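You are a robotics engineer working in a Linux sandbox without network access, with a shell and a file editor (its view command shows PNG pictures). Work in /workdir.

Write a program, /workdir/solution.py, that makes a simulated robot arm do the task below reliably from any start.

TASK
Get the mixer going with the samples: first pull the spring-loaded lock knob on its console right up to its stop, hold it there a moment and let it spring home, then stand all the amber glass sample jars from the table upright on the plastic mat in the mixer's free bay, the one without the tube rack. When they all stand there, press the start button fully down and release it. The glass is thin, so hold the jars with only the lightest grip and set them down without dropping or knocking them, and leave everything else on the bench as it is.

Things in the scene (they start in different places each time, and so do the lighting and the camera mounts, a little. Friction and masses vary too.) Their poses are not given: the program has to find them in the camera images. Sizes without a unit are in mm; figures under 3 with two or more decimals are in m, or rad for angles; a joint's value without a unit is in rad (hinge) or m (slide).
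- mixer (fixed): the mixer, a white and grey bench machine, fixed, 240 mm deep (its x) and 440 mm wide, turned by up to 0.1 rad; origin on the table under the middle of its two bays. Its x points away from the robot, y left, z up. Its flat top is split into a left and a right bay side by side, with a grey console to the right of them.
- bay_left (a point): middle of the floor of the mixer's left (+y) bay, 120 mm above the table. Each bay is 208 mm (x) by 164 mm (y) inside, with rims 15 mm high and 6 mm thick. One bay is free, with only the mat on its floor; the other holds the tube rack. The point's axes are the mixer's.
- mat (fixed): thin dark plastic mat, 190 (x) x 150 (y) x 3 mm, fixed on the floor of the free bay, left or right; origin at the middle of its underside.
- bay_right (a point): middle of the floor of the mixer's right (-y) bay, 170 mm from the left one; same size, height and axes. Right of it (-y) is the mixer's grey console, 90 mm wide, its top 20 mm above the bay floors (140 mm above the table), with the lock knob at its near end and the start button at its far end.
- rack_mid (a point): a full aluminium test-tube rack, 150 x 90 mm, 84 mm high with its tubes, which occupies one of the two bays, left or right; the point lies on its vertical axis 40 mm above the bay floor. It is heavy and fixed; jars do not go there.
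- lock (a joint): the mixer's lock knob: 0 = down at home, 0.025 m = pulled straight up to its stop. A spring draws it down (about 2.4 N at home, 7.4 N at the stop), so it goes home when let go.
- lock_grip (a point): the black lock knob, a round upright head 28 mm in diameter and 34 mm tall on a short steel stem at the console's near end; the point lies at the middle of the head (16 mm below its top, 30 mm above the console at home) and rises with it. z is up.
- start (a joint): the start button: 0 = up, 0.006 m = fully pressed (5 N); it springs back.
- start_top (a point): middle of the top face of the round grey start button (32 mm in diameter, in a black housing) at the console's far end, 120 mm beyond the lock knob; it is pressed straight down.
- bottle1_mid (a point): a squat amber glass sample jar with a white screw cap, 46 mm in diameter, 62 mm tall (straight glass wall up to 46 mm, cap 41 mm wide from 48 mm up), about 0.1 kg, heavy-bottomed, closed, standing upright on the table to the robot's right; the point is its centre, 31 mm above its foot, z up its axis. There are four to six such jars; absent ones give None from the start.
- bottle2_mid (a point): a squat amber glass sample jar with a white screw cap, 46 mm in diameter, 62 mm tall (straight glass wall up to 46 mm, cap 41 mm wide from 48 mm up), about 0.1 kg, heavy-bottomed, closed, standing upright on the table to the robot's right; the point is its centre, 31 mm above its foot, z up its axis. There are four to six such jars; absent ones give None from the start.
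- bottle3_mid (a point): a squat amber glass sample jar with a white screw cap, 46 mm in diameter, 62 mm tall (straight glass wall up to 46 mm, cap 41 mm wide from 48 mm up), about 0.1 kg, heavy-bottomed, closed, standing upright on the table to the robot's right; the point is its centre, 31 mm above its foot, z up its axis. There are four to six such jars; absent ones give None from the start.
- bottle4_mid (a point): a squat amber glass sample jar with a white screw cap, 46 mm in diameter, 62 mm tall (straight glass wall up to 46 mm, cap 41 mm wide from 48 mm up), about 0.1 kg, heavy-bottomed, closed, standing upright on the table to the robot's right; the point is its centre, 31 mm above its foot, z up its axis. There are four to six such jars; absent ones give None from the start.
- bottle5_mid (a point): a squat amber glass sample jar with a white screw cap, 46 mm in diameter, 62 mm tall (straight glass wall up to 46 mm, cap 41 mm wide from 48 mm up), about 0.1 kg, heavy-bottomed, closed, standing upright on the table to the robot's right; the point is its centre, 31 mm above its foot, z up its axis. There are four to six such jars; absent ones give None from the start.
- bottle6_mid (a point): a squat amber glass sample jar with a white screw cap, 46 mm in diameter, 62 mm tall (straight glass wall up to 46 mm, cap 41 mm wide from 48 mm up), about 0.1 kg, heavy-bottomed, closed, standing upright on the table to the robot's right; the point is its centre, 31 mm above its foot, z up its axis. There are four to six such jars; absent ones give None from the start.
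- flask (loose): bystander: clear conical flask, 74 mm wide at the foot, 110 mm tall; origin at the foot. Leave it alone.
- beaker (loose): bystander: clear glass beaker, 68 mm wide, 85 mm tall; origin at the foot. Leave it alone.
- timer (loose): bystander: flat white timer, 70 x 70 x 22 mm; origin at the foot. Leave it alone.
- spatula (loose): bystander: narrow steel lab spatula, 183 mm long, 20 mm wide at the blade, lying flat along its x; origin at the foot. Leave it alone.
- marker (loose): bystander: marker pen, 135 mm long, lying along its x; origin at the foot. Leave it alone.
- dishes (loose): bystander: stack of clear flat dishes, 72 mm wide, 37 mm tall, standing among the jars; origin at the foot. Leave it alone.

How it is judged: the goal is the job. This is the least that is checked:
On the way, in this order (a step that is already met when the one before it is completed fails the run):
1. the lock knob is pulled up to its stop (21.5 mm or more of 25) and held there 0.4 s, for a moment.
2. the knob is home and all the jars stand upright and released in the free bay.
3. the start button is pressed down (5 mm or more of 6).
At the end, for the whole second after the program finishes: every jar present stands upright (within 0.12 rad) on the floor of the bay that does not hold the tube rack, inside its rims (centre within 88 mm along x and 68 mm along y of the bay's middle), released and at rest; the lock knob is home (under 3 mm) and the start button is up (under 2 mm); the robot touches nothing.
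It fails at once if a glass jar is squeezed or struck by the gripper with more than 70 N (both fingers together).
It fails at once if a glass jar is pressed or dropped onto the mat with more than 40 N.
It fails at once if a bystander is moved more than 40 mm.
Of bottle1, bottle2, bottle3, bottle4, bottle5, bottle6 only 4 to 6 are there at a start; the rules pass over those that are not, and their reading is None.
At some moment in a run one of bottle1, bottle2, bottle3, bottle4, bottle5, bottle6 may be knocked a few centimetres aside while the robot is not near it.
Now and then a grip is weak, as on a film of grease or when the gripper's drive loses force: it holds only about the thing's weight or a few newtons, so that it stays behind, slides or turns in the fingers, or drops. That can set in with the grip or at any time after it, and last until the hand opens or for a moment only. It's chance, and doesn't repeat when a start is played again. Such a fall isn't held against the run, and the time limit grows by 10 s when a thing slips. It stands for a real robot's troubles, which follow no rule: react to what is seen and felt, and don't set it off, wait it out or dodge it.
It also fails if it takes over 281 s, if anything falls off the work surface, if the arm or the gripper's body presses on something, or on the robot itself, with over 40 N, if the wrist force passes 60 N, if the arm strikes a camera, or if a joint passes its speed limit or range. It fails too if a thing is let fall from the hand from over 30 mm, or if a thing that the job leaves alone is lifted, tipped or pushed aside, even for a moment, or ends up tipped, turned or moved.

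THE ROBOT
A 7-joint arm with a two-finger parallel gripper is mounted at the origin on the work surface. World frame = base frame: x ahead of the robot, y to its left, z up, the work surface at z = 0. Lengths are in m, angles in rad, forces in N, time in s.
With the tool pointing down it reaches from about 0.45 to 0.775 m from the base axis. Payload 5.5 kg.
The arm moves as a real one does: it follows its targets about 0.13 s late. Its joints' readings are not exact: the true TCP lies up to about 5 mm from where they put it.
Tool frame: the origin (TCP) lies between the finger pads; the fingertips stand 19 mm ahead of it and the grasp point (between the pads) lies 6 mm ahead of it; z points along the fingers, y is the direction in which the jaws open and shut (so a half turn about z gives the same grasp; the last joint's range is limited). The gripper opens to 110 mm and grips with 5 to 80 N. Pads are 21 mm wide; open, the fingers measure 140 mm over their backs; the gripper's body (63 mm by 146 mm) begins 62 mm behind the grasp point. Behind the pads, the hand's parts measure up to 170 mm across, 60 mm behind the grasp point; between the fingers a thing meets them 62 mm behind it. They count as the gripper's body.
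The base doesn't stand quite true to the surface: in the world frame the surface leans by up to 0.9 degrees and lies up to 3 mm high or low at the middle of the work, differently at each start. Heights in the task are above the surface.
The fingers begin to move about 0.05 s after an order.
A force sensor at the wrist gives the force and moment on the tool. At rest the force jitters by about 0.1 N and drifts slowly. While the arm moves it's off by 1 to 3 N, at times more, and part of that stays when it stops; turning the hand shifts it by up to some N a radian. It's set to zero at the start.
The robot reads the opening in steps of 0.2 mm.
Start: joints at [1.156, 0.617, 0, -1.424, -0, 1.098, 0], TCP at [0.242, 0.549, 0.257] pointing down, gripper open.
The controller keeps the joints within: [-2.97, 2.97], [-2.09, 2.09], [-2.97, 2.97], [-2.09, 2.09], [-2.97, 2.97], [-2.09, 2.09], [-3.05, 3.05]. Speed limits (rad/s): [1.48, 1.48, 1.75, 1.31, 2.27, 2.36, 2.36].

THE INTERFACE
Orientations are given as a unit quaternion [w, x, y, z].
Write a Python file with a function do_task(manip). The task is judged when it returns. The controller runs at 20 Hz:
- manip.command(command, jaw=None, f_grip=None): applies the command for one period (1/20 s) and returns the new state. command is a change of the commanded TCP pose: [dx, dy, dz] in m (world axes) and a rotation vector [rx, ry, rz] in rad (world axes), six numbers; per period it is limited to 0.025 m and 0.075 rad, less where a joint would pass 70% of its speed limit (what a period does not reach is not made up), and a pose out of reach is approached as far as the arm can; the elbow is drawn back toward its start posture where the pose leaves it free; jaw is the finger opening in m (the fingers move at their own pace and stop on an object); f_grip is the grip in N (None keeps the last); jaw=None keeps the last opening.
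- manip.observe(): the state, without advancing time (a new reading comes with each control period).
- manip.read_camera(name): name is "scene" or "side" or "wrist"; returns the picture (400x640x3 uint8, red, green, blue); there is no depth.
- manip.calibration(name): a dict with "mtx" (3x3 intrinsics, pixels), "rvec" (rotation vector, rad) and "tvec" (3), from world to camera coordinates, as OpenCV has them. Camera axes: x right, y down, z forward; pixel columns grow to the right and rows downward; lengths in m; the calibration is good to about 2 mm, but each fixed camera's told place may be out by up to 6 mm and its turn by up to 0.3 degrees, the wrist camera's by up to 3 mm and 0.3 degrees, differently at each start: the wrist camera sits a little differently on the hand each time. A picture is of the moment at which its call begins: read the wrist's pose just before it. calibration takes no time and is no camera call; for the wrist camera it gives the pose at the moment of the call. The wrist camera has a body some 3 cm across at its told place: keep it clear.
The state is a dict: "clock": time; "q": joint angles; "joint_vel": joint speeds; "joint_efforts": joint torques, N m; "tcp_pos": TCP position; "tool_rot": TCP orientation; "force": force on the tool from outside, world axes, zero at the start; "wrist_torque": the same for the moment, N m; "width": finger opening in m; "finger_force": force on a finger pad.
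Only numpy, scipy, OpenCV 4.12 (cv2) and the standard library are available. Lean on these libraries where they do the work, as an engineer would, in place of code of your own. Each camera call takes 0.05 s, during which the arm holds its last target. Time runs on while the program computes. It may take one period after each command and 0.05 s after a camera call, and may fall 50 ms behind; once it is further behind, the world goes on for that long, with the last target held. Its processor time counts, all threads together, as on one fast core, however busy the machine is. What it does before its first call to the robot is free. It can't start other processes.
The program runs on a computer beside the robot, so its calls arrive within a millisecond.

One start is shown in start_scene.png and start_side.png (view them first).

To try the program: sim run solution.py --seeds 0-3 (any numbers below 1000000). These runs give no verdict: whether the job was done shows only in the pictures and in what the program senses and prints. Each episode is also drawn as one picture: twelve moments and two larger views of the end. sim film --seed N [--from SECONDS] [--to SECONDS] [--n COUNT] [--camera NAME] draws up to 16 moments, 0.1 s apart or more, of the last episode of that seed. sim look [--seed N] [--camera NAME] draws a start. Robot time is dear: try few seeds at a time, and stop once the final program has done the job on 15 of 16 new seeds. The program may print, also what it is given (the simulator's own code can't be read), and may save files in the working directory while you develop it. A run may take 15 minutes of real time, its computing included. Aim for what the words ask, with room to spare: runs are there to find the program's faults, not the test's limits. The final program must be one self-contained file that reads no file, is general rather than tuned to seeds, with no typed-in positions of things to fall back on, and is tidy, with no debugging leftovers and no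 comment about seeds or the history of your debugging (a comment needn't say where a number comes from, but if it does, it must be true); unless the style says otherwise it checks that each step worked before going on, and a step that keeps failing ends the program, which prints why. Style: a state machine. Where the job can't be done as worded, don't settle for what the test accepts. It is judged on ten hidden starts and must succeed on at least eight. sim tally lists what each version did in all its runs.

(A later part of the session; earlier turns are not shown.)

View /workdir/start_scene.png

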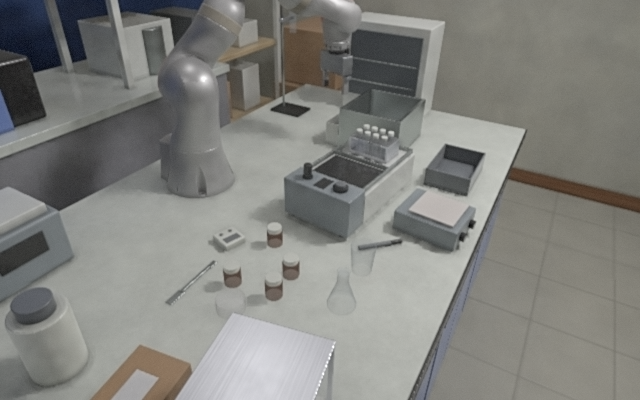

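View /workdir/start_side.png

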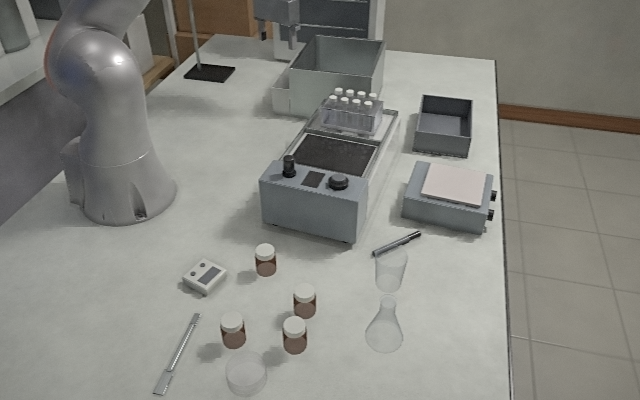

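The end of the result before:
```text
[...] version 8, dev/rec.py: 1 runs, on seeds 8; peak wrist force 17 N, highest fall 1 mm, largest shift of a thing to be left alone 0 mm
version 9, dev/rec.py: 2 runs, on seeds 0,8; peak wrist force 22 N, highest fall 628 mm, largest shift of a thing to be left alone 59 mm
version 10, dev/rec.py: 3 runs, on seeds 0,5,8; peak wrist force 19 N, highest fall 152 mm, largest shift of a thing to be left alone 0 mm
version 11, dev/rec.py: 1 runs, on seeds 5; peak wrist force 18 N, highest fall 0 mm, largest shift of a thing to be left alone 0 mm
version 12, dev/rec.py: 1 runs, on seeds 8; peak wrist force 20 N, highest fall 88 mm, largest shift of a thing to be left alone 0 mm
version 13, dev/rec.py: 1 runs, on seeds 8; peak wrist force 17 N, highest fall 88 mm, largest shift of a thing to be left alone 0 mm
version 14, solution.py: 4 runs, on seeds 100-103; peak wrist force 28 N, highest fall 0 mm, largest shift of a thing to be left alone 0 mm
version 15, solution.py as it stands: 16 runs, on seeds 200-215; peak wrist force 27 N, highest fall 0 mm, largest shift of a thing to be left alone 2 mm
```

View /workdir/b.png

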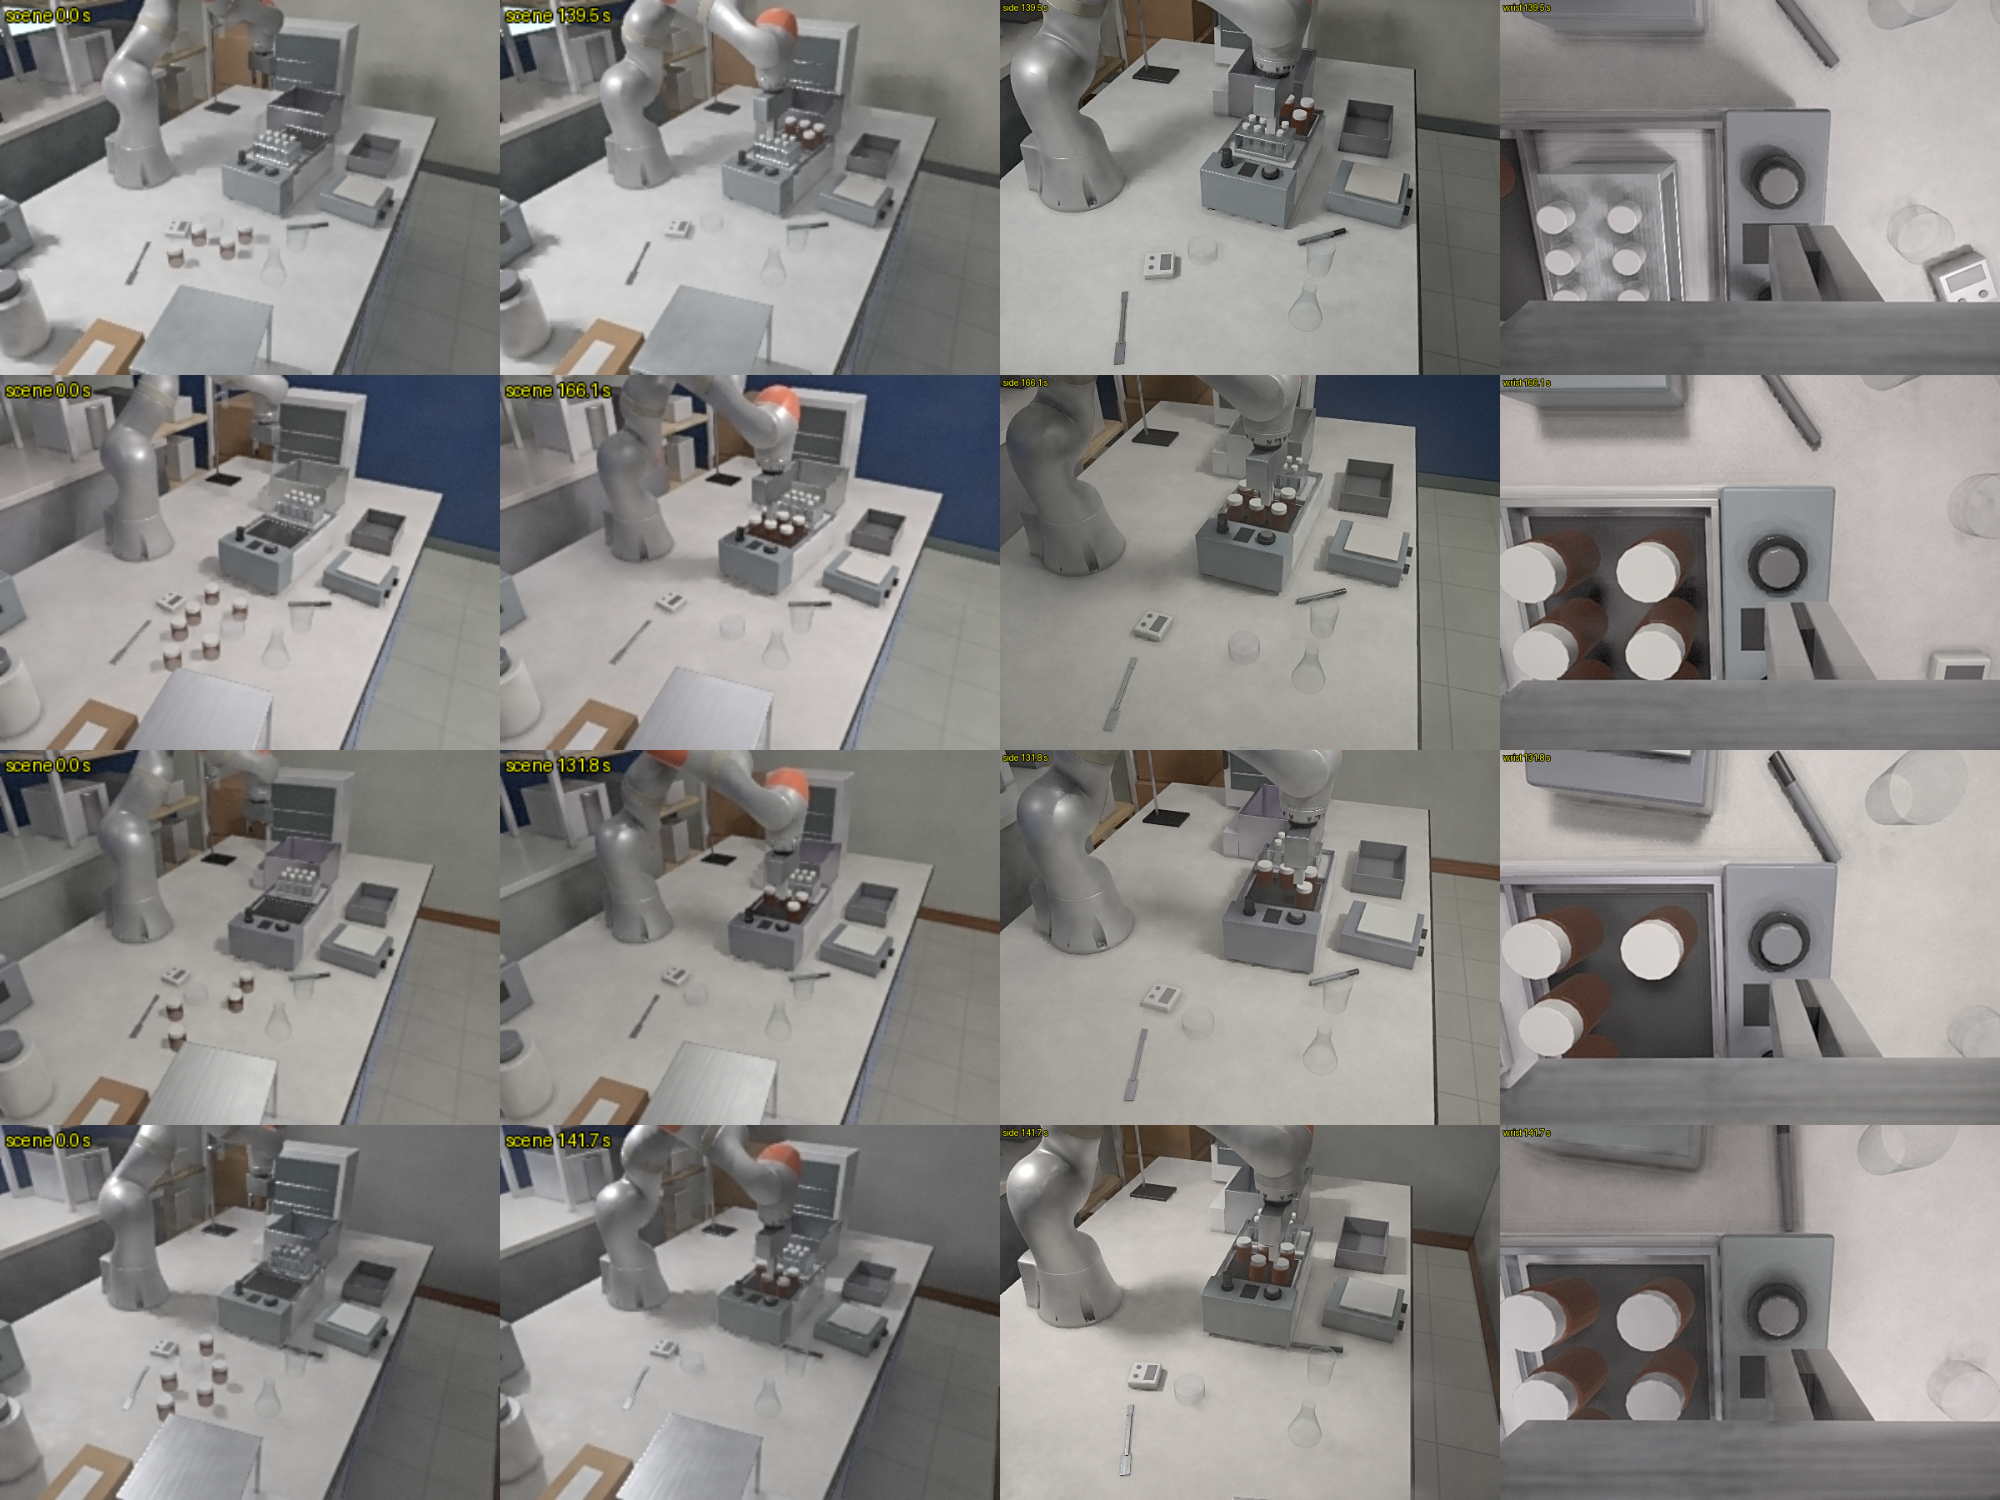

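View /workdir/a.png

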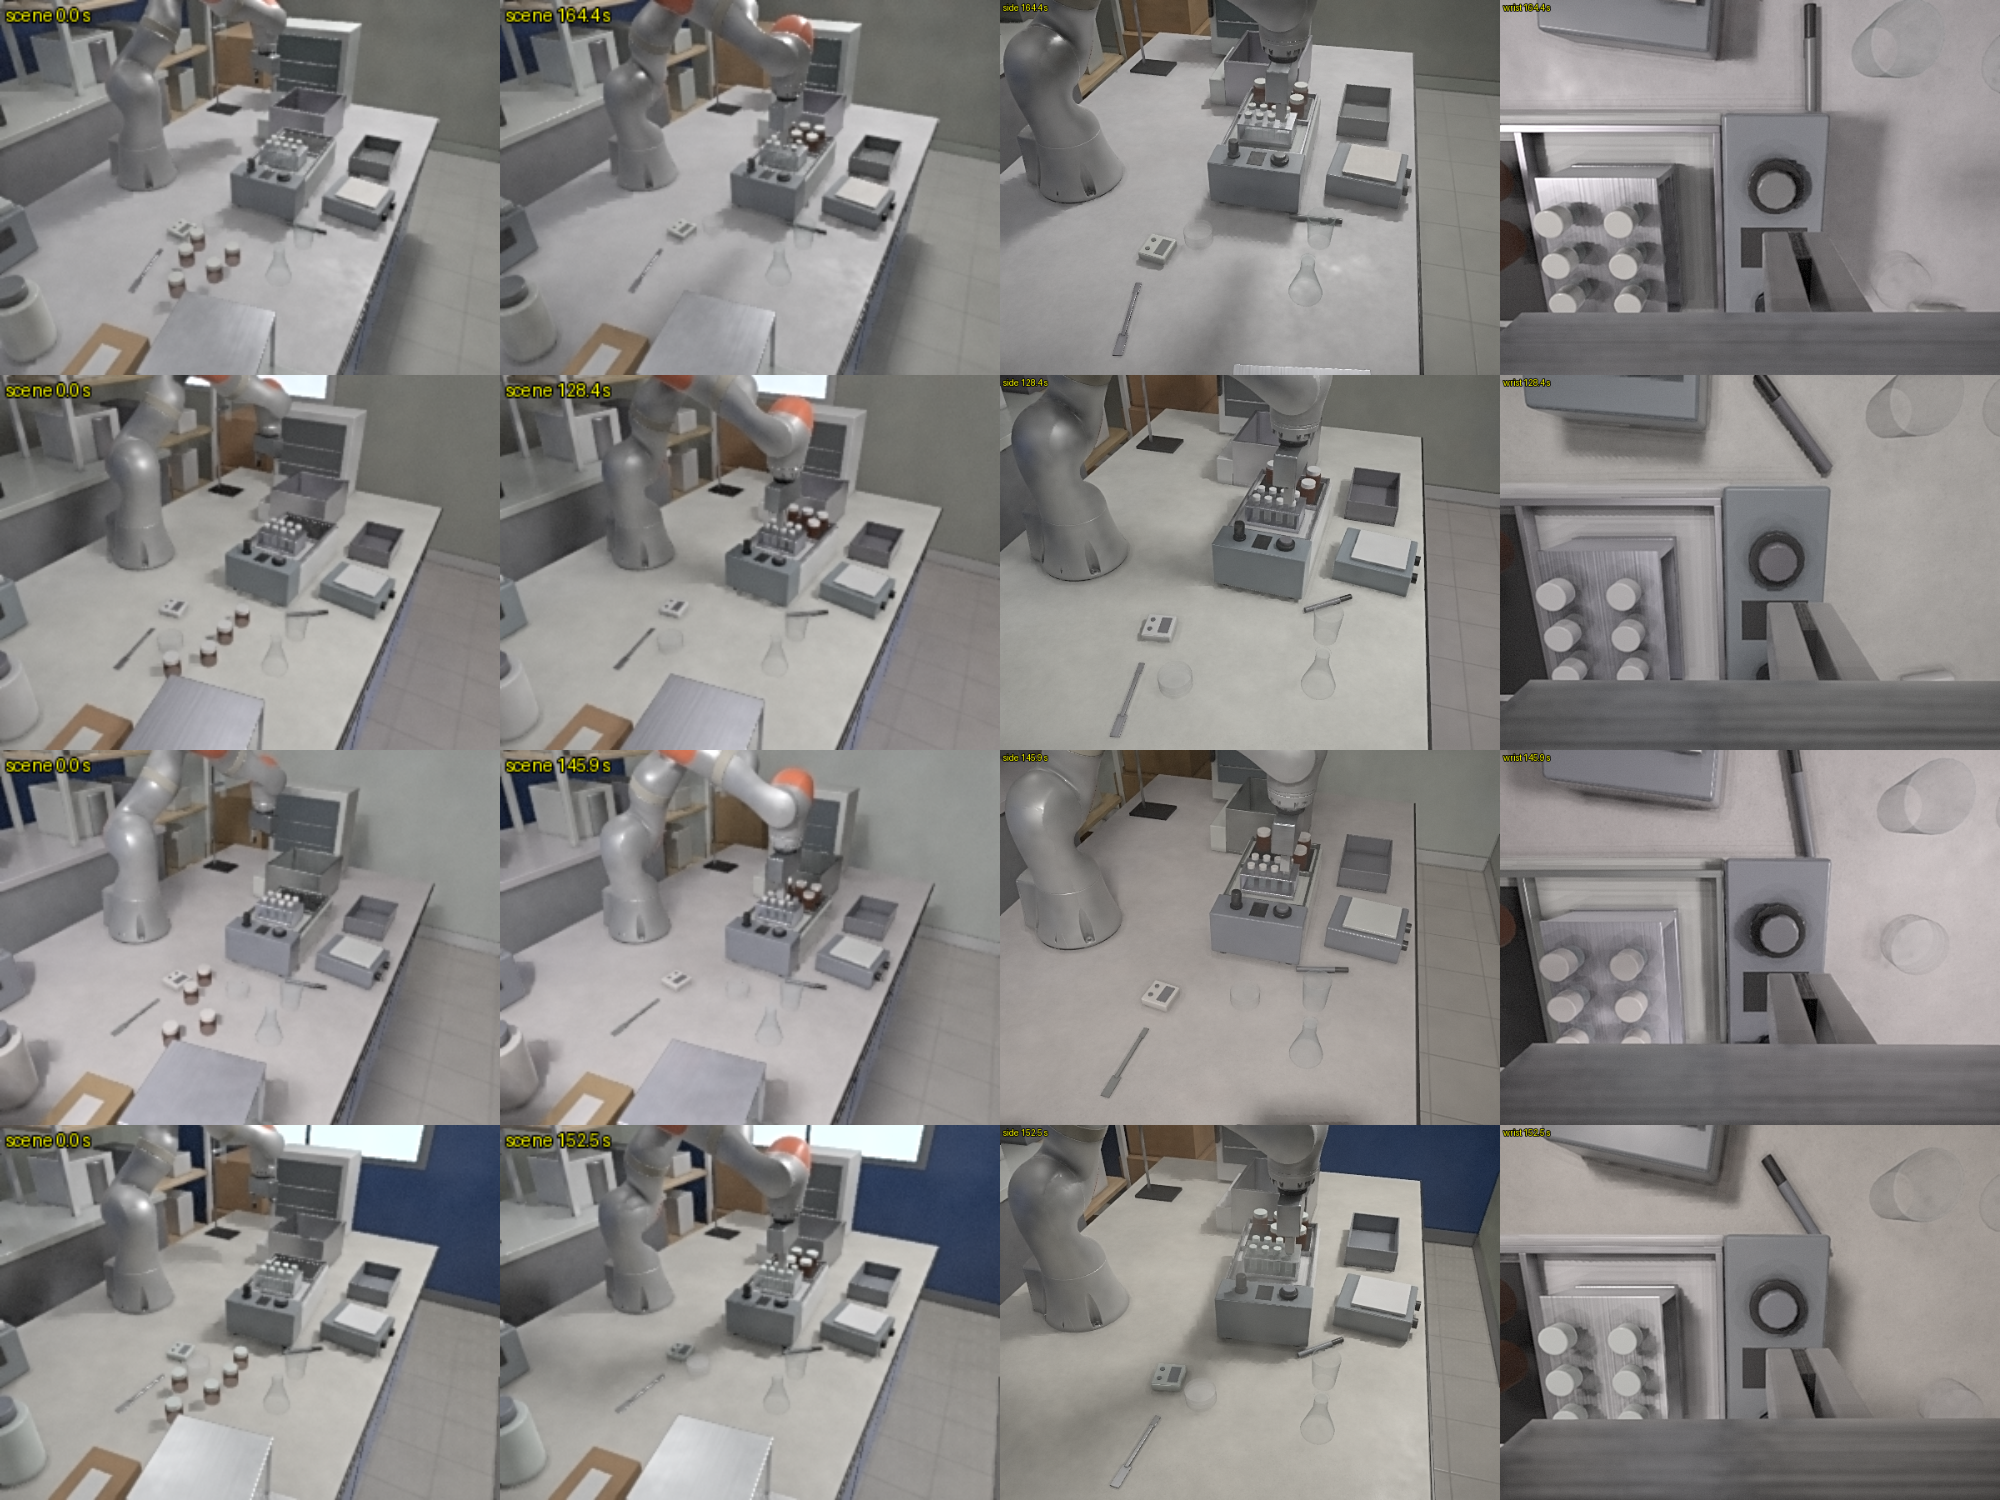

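```bash
cd /workdir; sim film --seed 200 --from 0 --to 165 --n 2 --camera side; python3 -c "
import cv2,glob,os
f=max(glob.glob('pics/part*'),key=os.path.getmtime);print(f,cv2.imread(f).shape)"; sim film --seed 200 --from 0 --to 0 --n 1 --camera side;  python3 -c "
import cv2,glob,os
f=max(glob.glob('pics/part*'),key=os.path.getmtime);print(f,cv2.imread(f).shape)"
```

```text
picture: /workdir/pics/part_1_200.png
pics/part_1_200.png (450, 1200, 3)
picture: /workdir/pics/part_2_200.png
pics/part_2_200.png (450, 1200, 3)
```

```bash
cd /workdir; cat v2.txt v3.txt | awk '/^seed.*ran/{gsub(/[:(]/,"");print $2,int($4)}' | while read s t; do f=$(sim film --seed $s --from 0 --to $t --n 2 --camera side | awk '{print $2}'); cp $f dev/se_$s.png; done; python3 - <<'E'
import cv2,numpy as np
T=[]
for s in range(200,216):
    im=cv2.imread('/workdir/dev/se_%d.png'%s,0).astype(np.float32);a,b=im[:,:600],im[:,600:]
    a,b=(cv2.GaussianBlur(x,(0,0),.8) for x in (a,b));d=a-b;d-=cv2.GaussianBlur(d,(0,0),5)
    T.append(cv2.putText(cv2.resize(np.uint8(np.clip(128+d*10,0,255))[200:,110:460],None,fx=1.4,fy=1.4),str(s),(5,25),0,.8,255,2))
cv2.imwrite('/workdir/a.png',np.vstack([np.hstack(T[i:i+4]) for i in range(0,16,4)]))
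E
```

View /workdir/a.png

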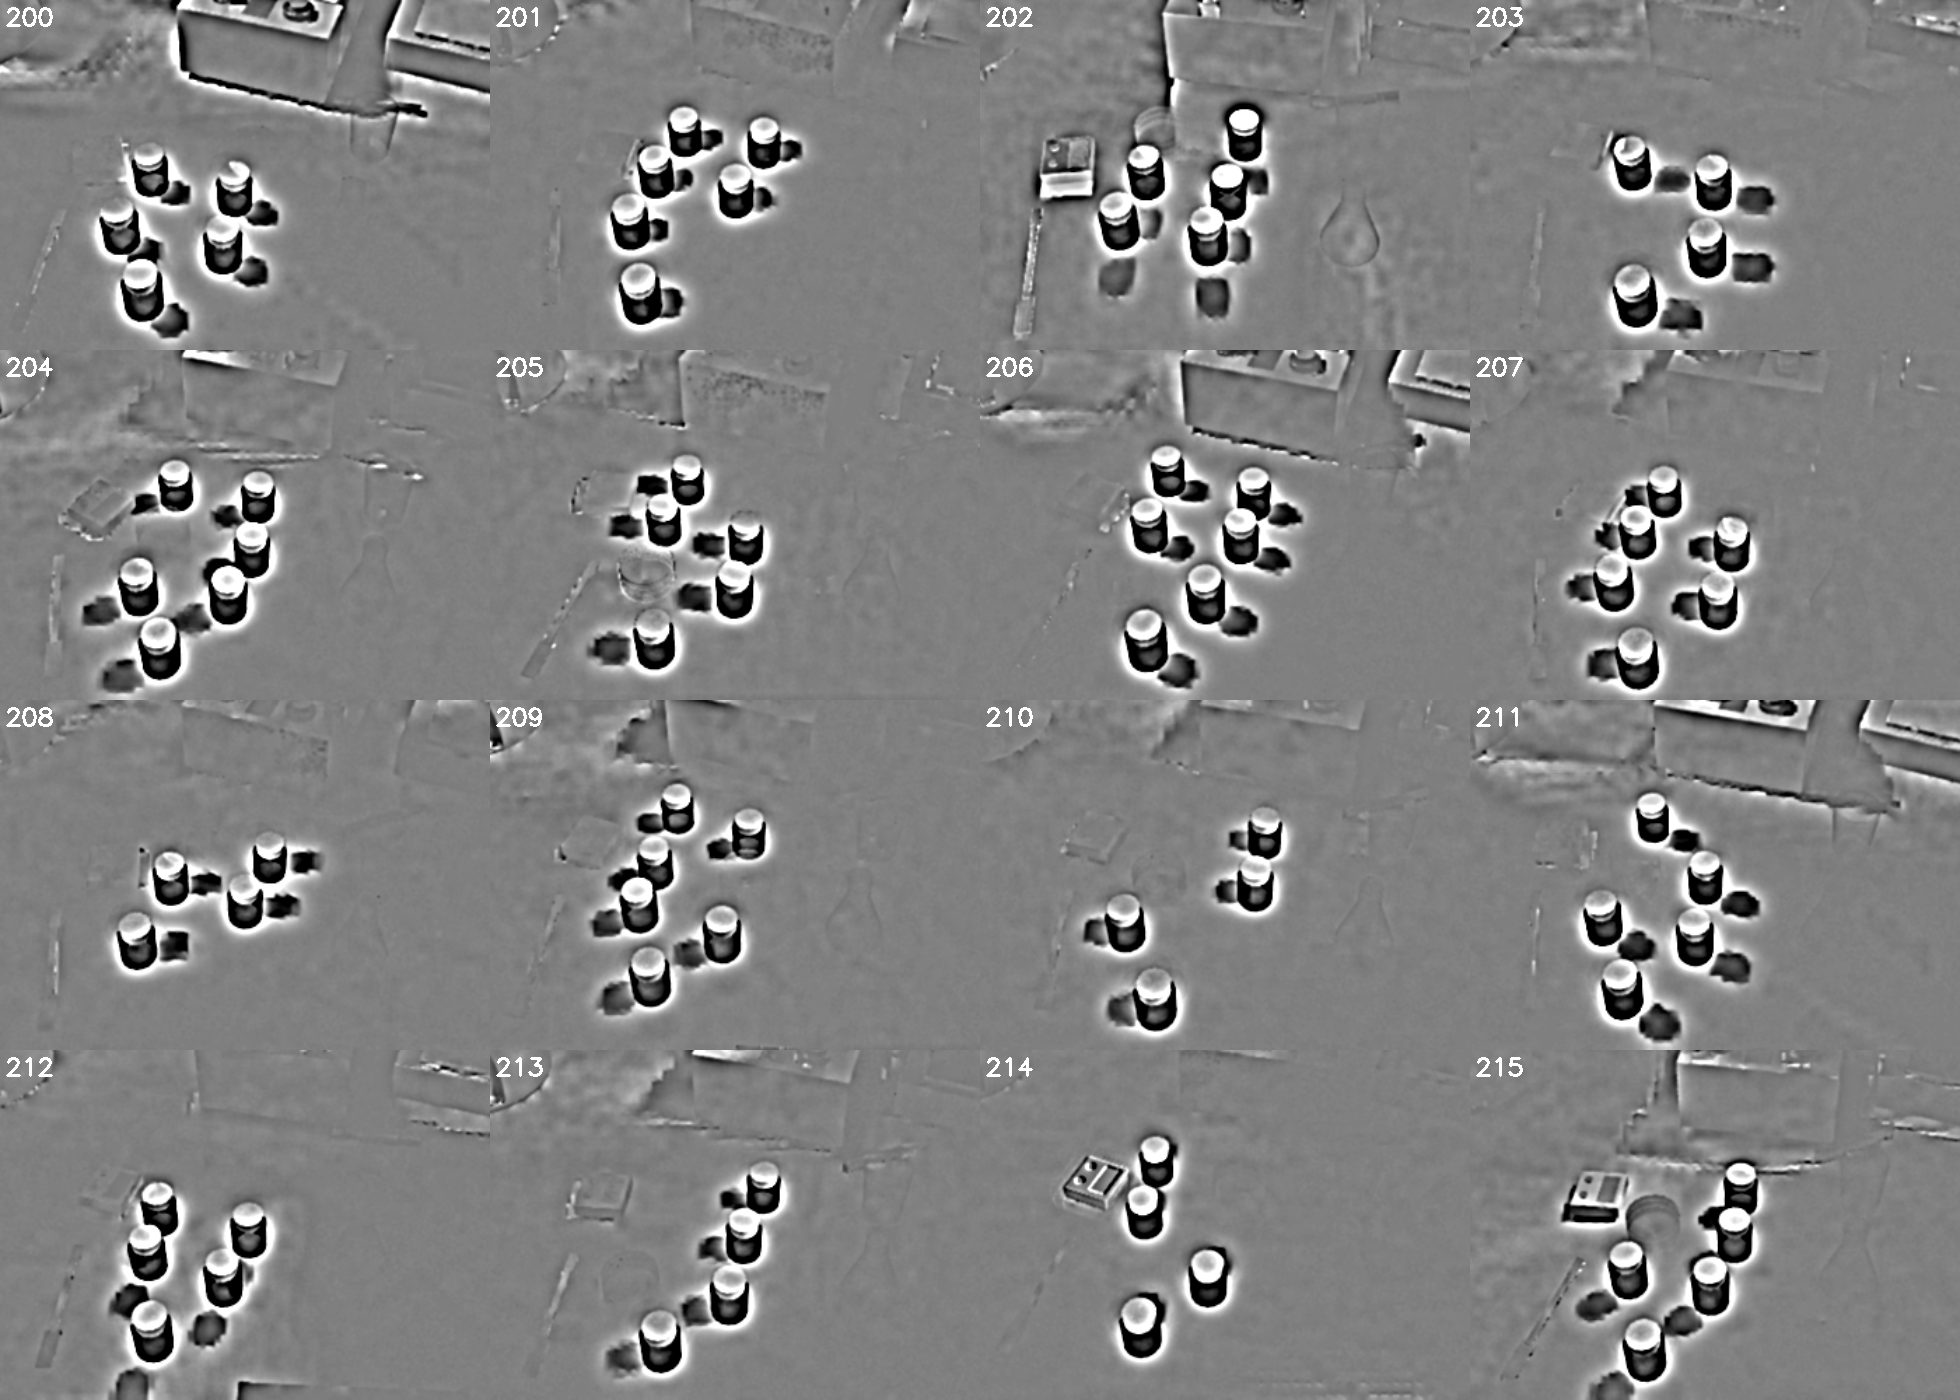

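```bash
cd /workdir; awk '/^seed 214: ran/,/Done/' v3.txt | head -16; awk '/^seed 205: ran/,/Done/' v2.txt | tr '\n' ' ' | tr -s ' '; echo; f=$(sim film --seed 214 --from 16 --to 24 --n 2 --camera side | awk '{print $2}'); g=$(sim film --seed 205 --from 0 --to 150 --n 16 --camera side | awk '{print $2}'); python3 - $f $g <<'E'
import cv2,sys,numpy as np
a=cv2.imread(sys.argv[1]);b=cv2.imread(sys.argv[2])
T=[cv2.resize(b[r*225+100:r*225+225,c*300+60:c*300+210],(300,250),interpolation=cv2.INTER_CUBIC) for r in range(4) for c in range(4)]
cv2.imwrite('a.png',np.vstack([a]+[np.hstack(T[i:i+4]) for i in range(0,16,4)]))
E
```

View /workdir/a.png

```text
seed 214: ran (145.9 s, 4.4 s of it while the program computed)
  peaks (forces smoothed over 0.04 s; joint_speed as a share of its limit): {'wrist_N': 23.33, 'joint_speed': 0.7}
  printed:
       0.0 s  find_mixer
       6.2 s  pull_lock
      15.5 s  check_lock
      17.4 s  first_survey
              too few jars were seen
      22.5 s  first_survey
      28.9 s  choose
      28.9 s  pick
      37.5 s  carry
      42.9 s  place
      46.5 s  survey
      53.2 s  choose
      53.2 s  pick
seed 205: ran (153.79 s, 4.54 s of it while the program computed) peaks (forces smoothed over 0.04 s; joint_speed as a share of its limit): {'wrist_N': 27.28, 'joint_speed': 0.7} printed: 0.0 s find_mixer 6.3 s pull_lock 15.7 s check_lock 17.6 s first_survey 22.7 s choose 22.7 s pick 31.5 s carry 36.6 s place 40.9 s survey 47.5 s choose 47.5 s pick 54.3 s carry 59.8 s place 64.6 s survey 71.1 s choose 71.1 s pick 78.5 s carry 84.2 s place 88.8 s survey 95.2 s choose 95.2 s pick 101.8 s carry 107.3 s place 111.5 s survey 118.2 s choose 118.2 s pick 124.7 s carry 130.9 s place 135.2 s survey 143.7 s choose all 5 jars stand on the mat 143.7 s press_start Done.
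```

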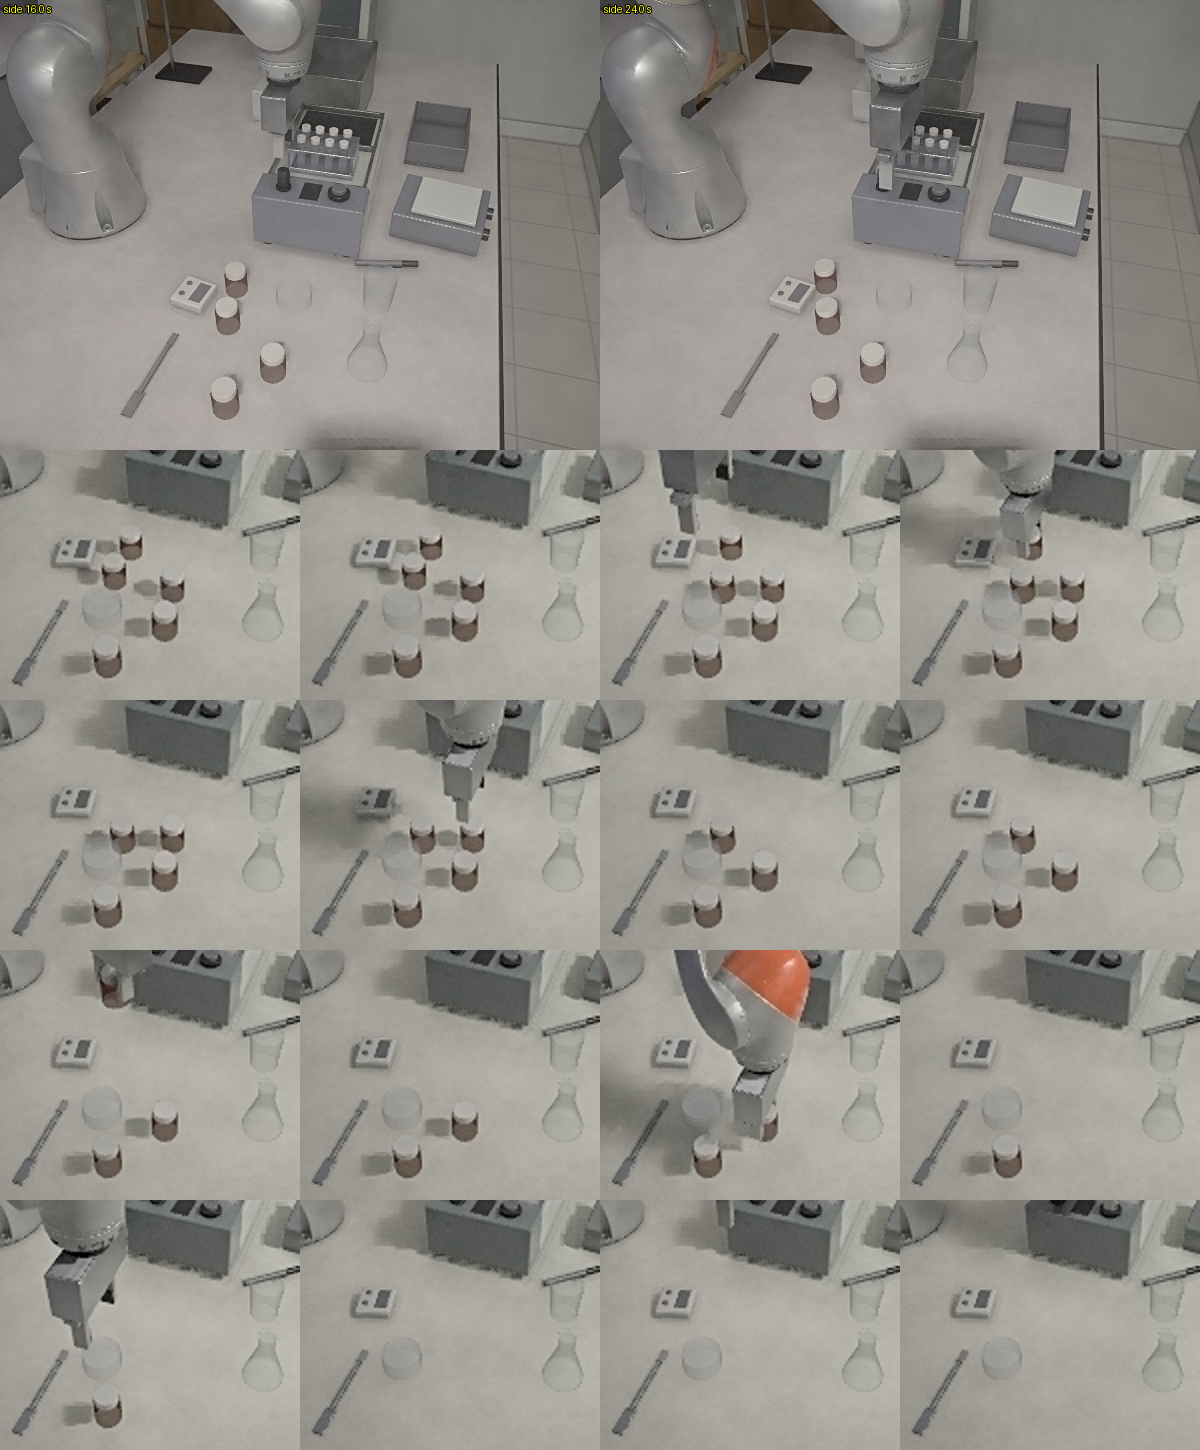

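```bash
cd /workdir; F=""; for a in "214 16 24" "214 24 145" "205 5 22" "205 22 153"; do set -- $a; F="$F $(sim film --seed $1 --from $2 --to $3 --n 2 --camera side | awk '{print $2}')"; done; python3 - $F <<'E'
import cv2,sys,numpy as np
T=[]
for f in sys.argv[1:]:
    im=cv2.imread(f,0).astype(np.float32);a,b=(cv2.GaussianBlur(x,(0,0),.8) for x in (im[:,:600],im[:,600:]));d=a-b;d-=cv2.GaussianBlur(d,(0,0),5)
    T.append(cv2.resize(np.uint8(np.clip(128+d*10,0,255))[230:430,130:360],None,fx=2,fy=2))
cv2.imwrite('a.png',np.hstack(T))
E
grep -nE 'DEV|seed[^s]|open\(' solution.py
```

View /workdir/a.png

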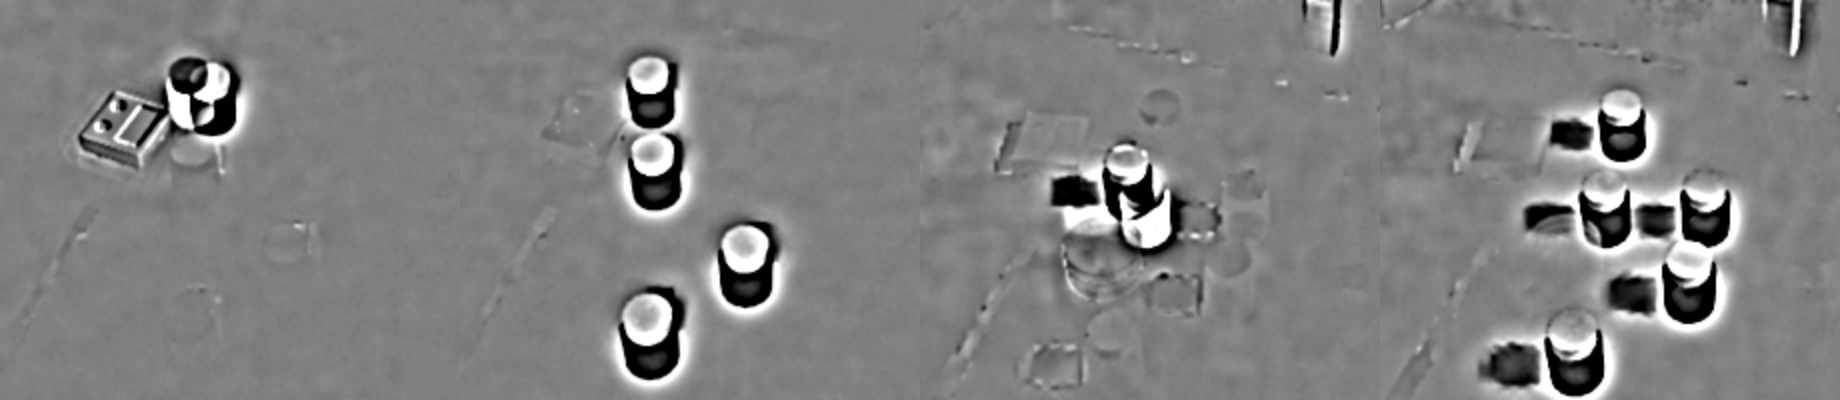

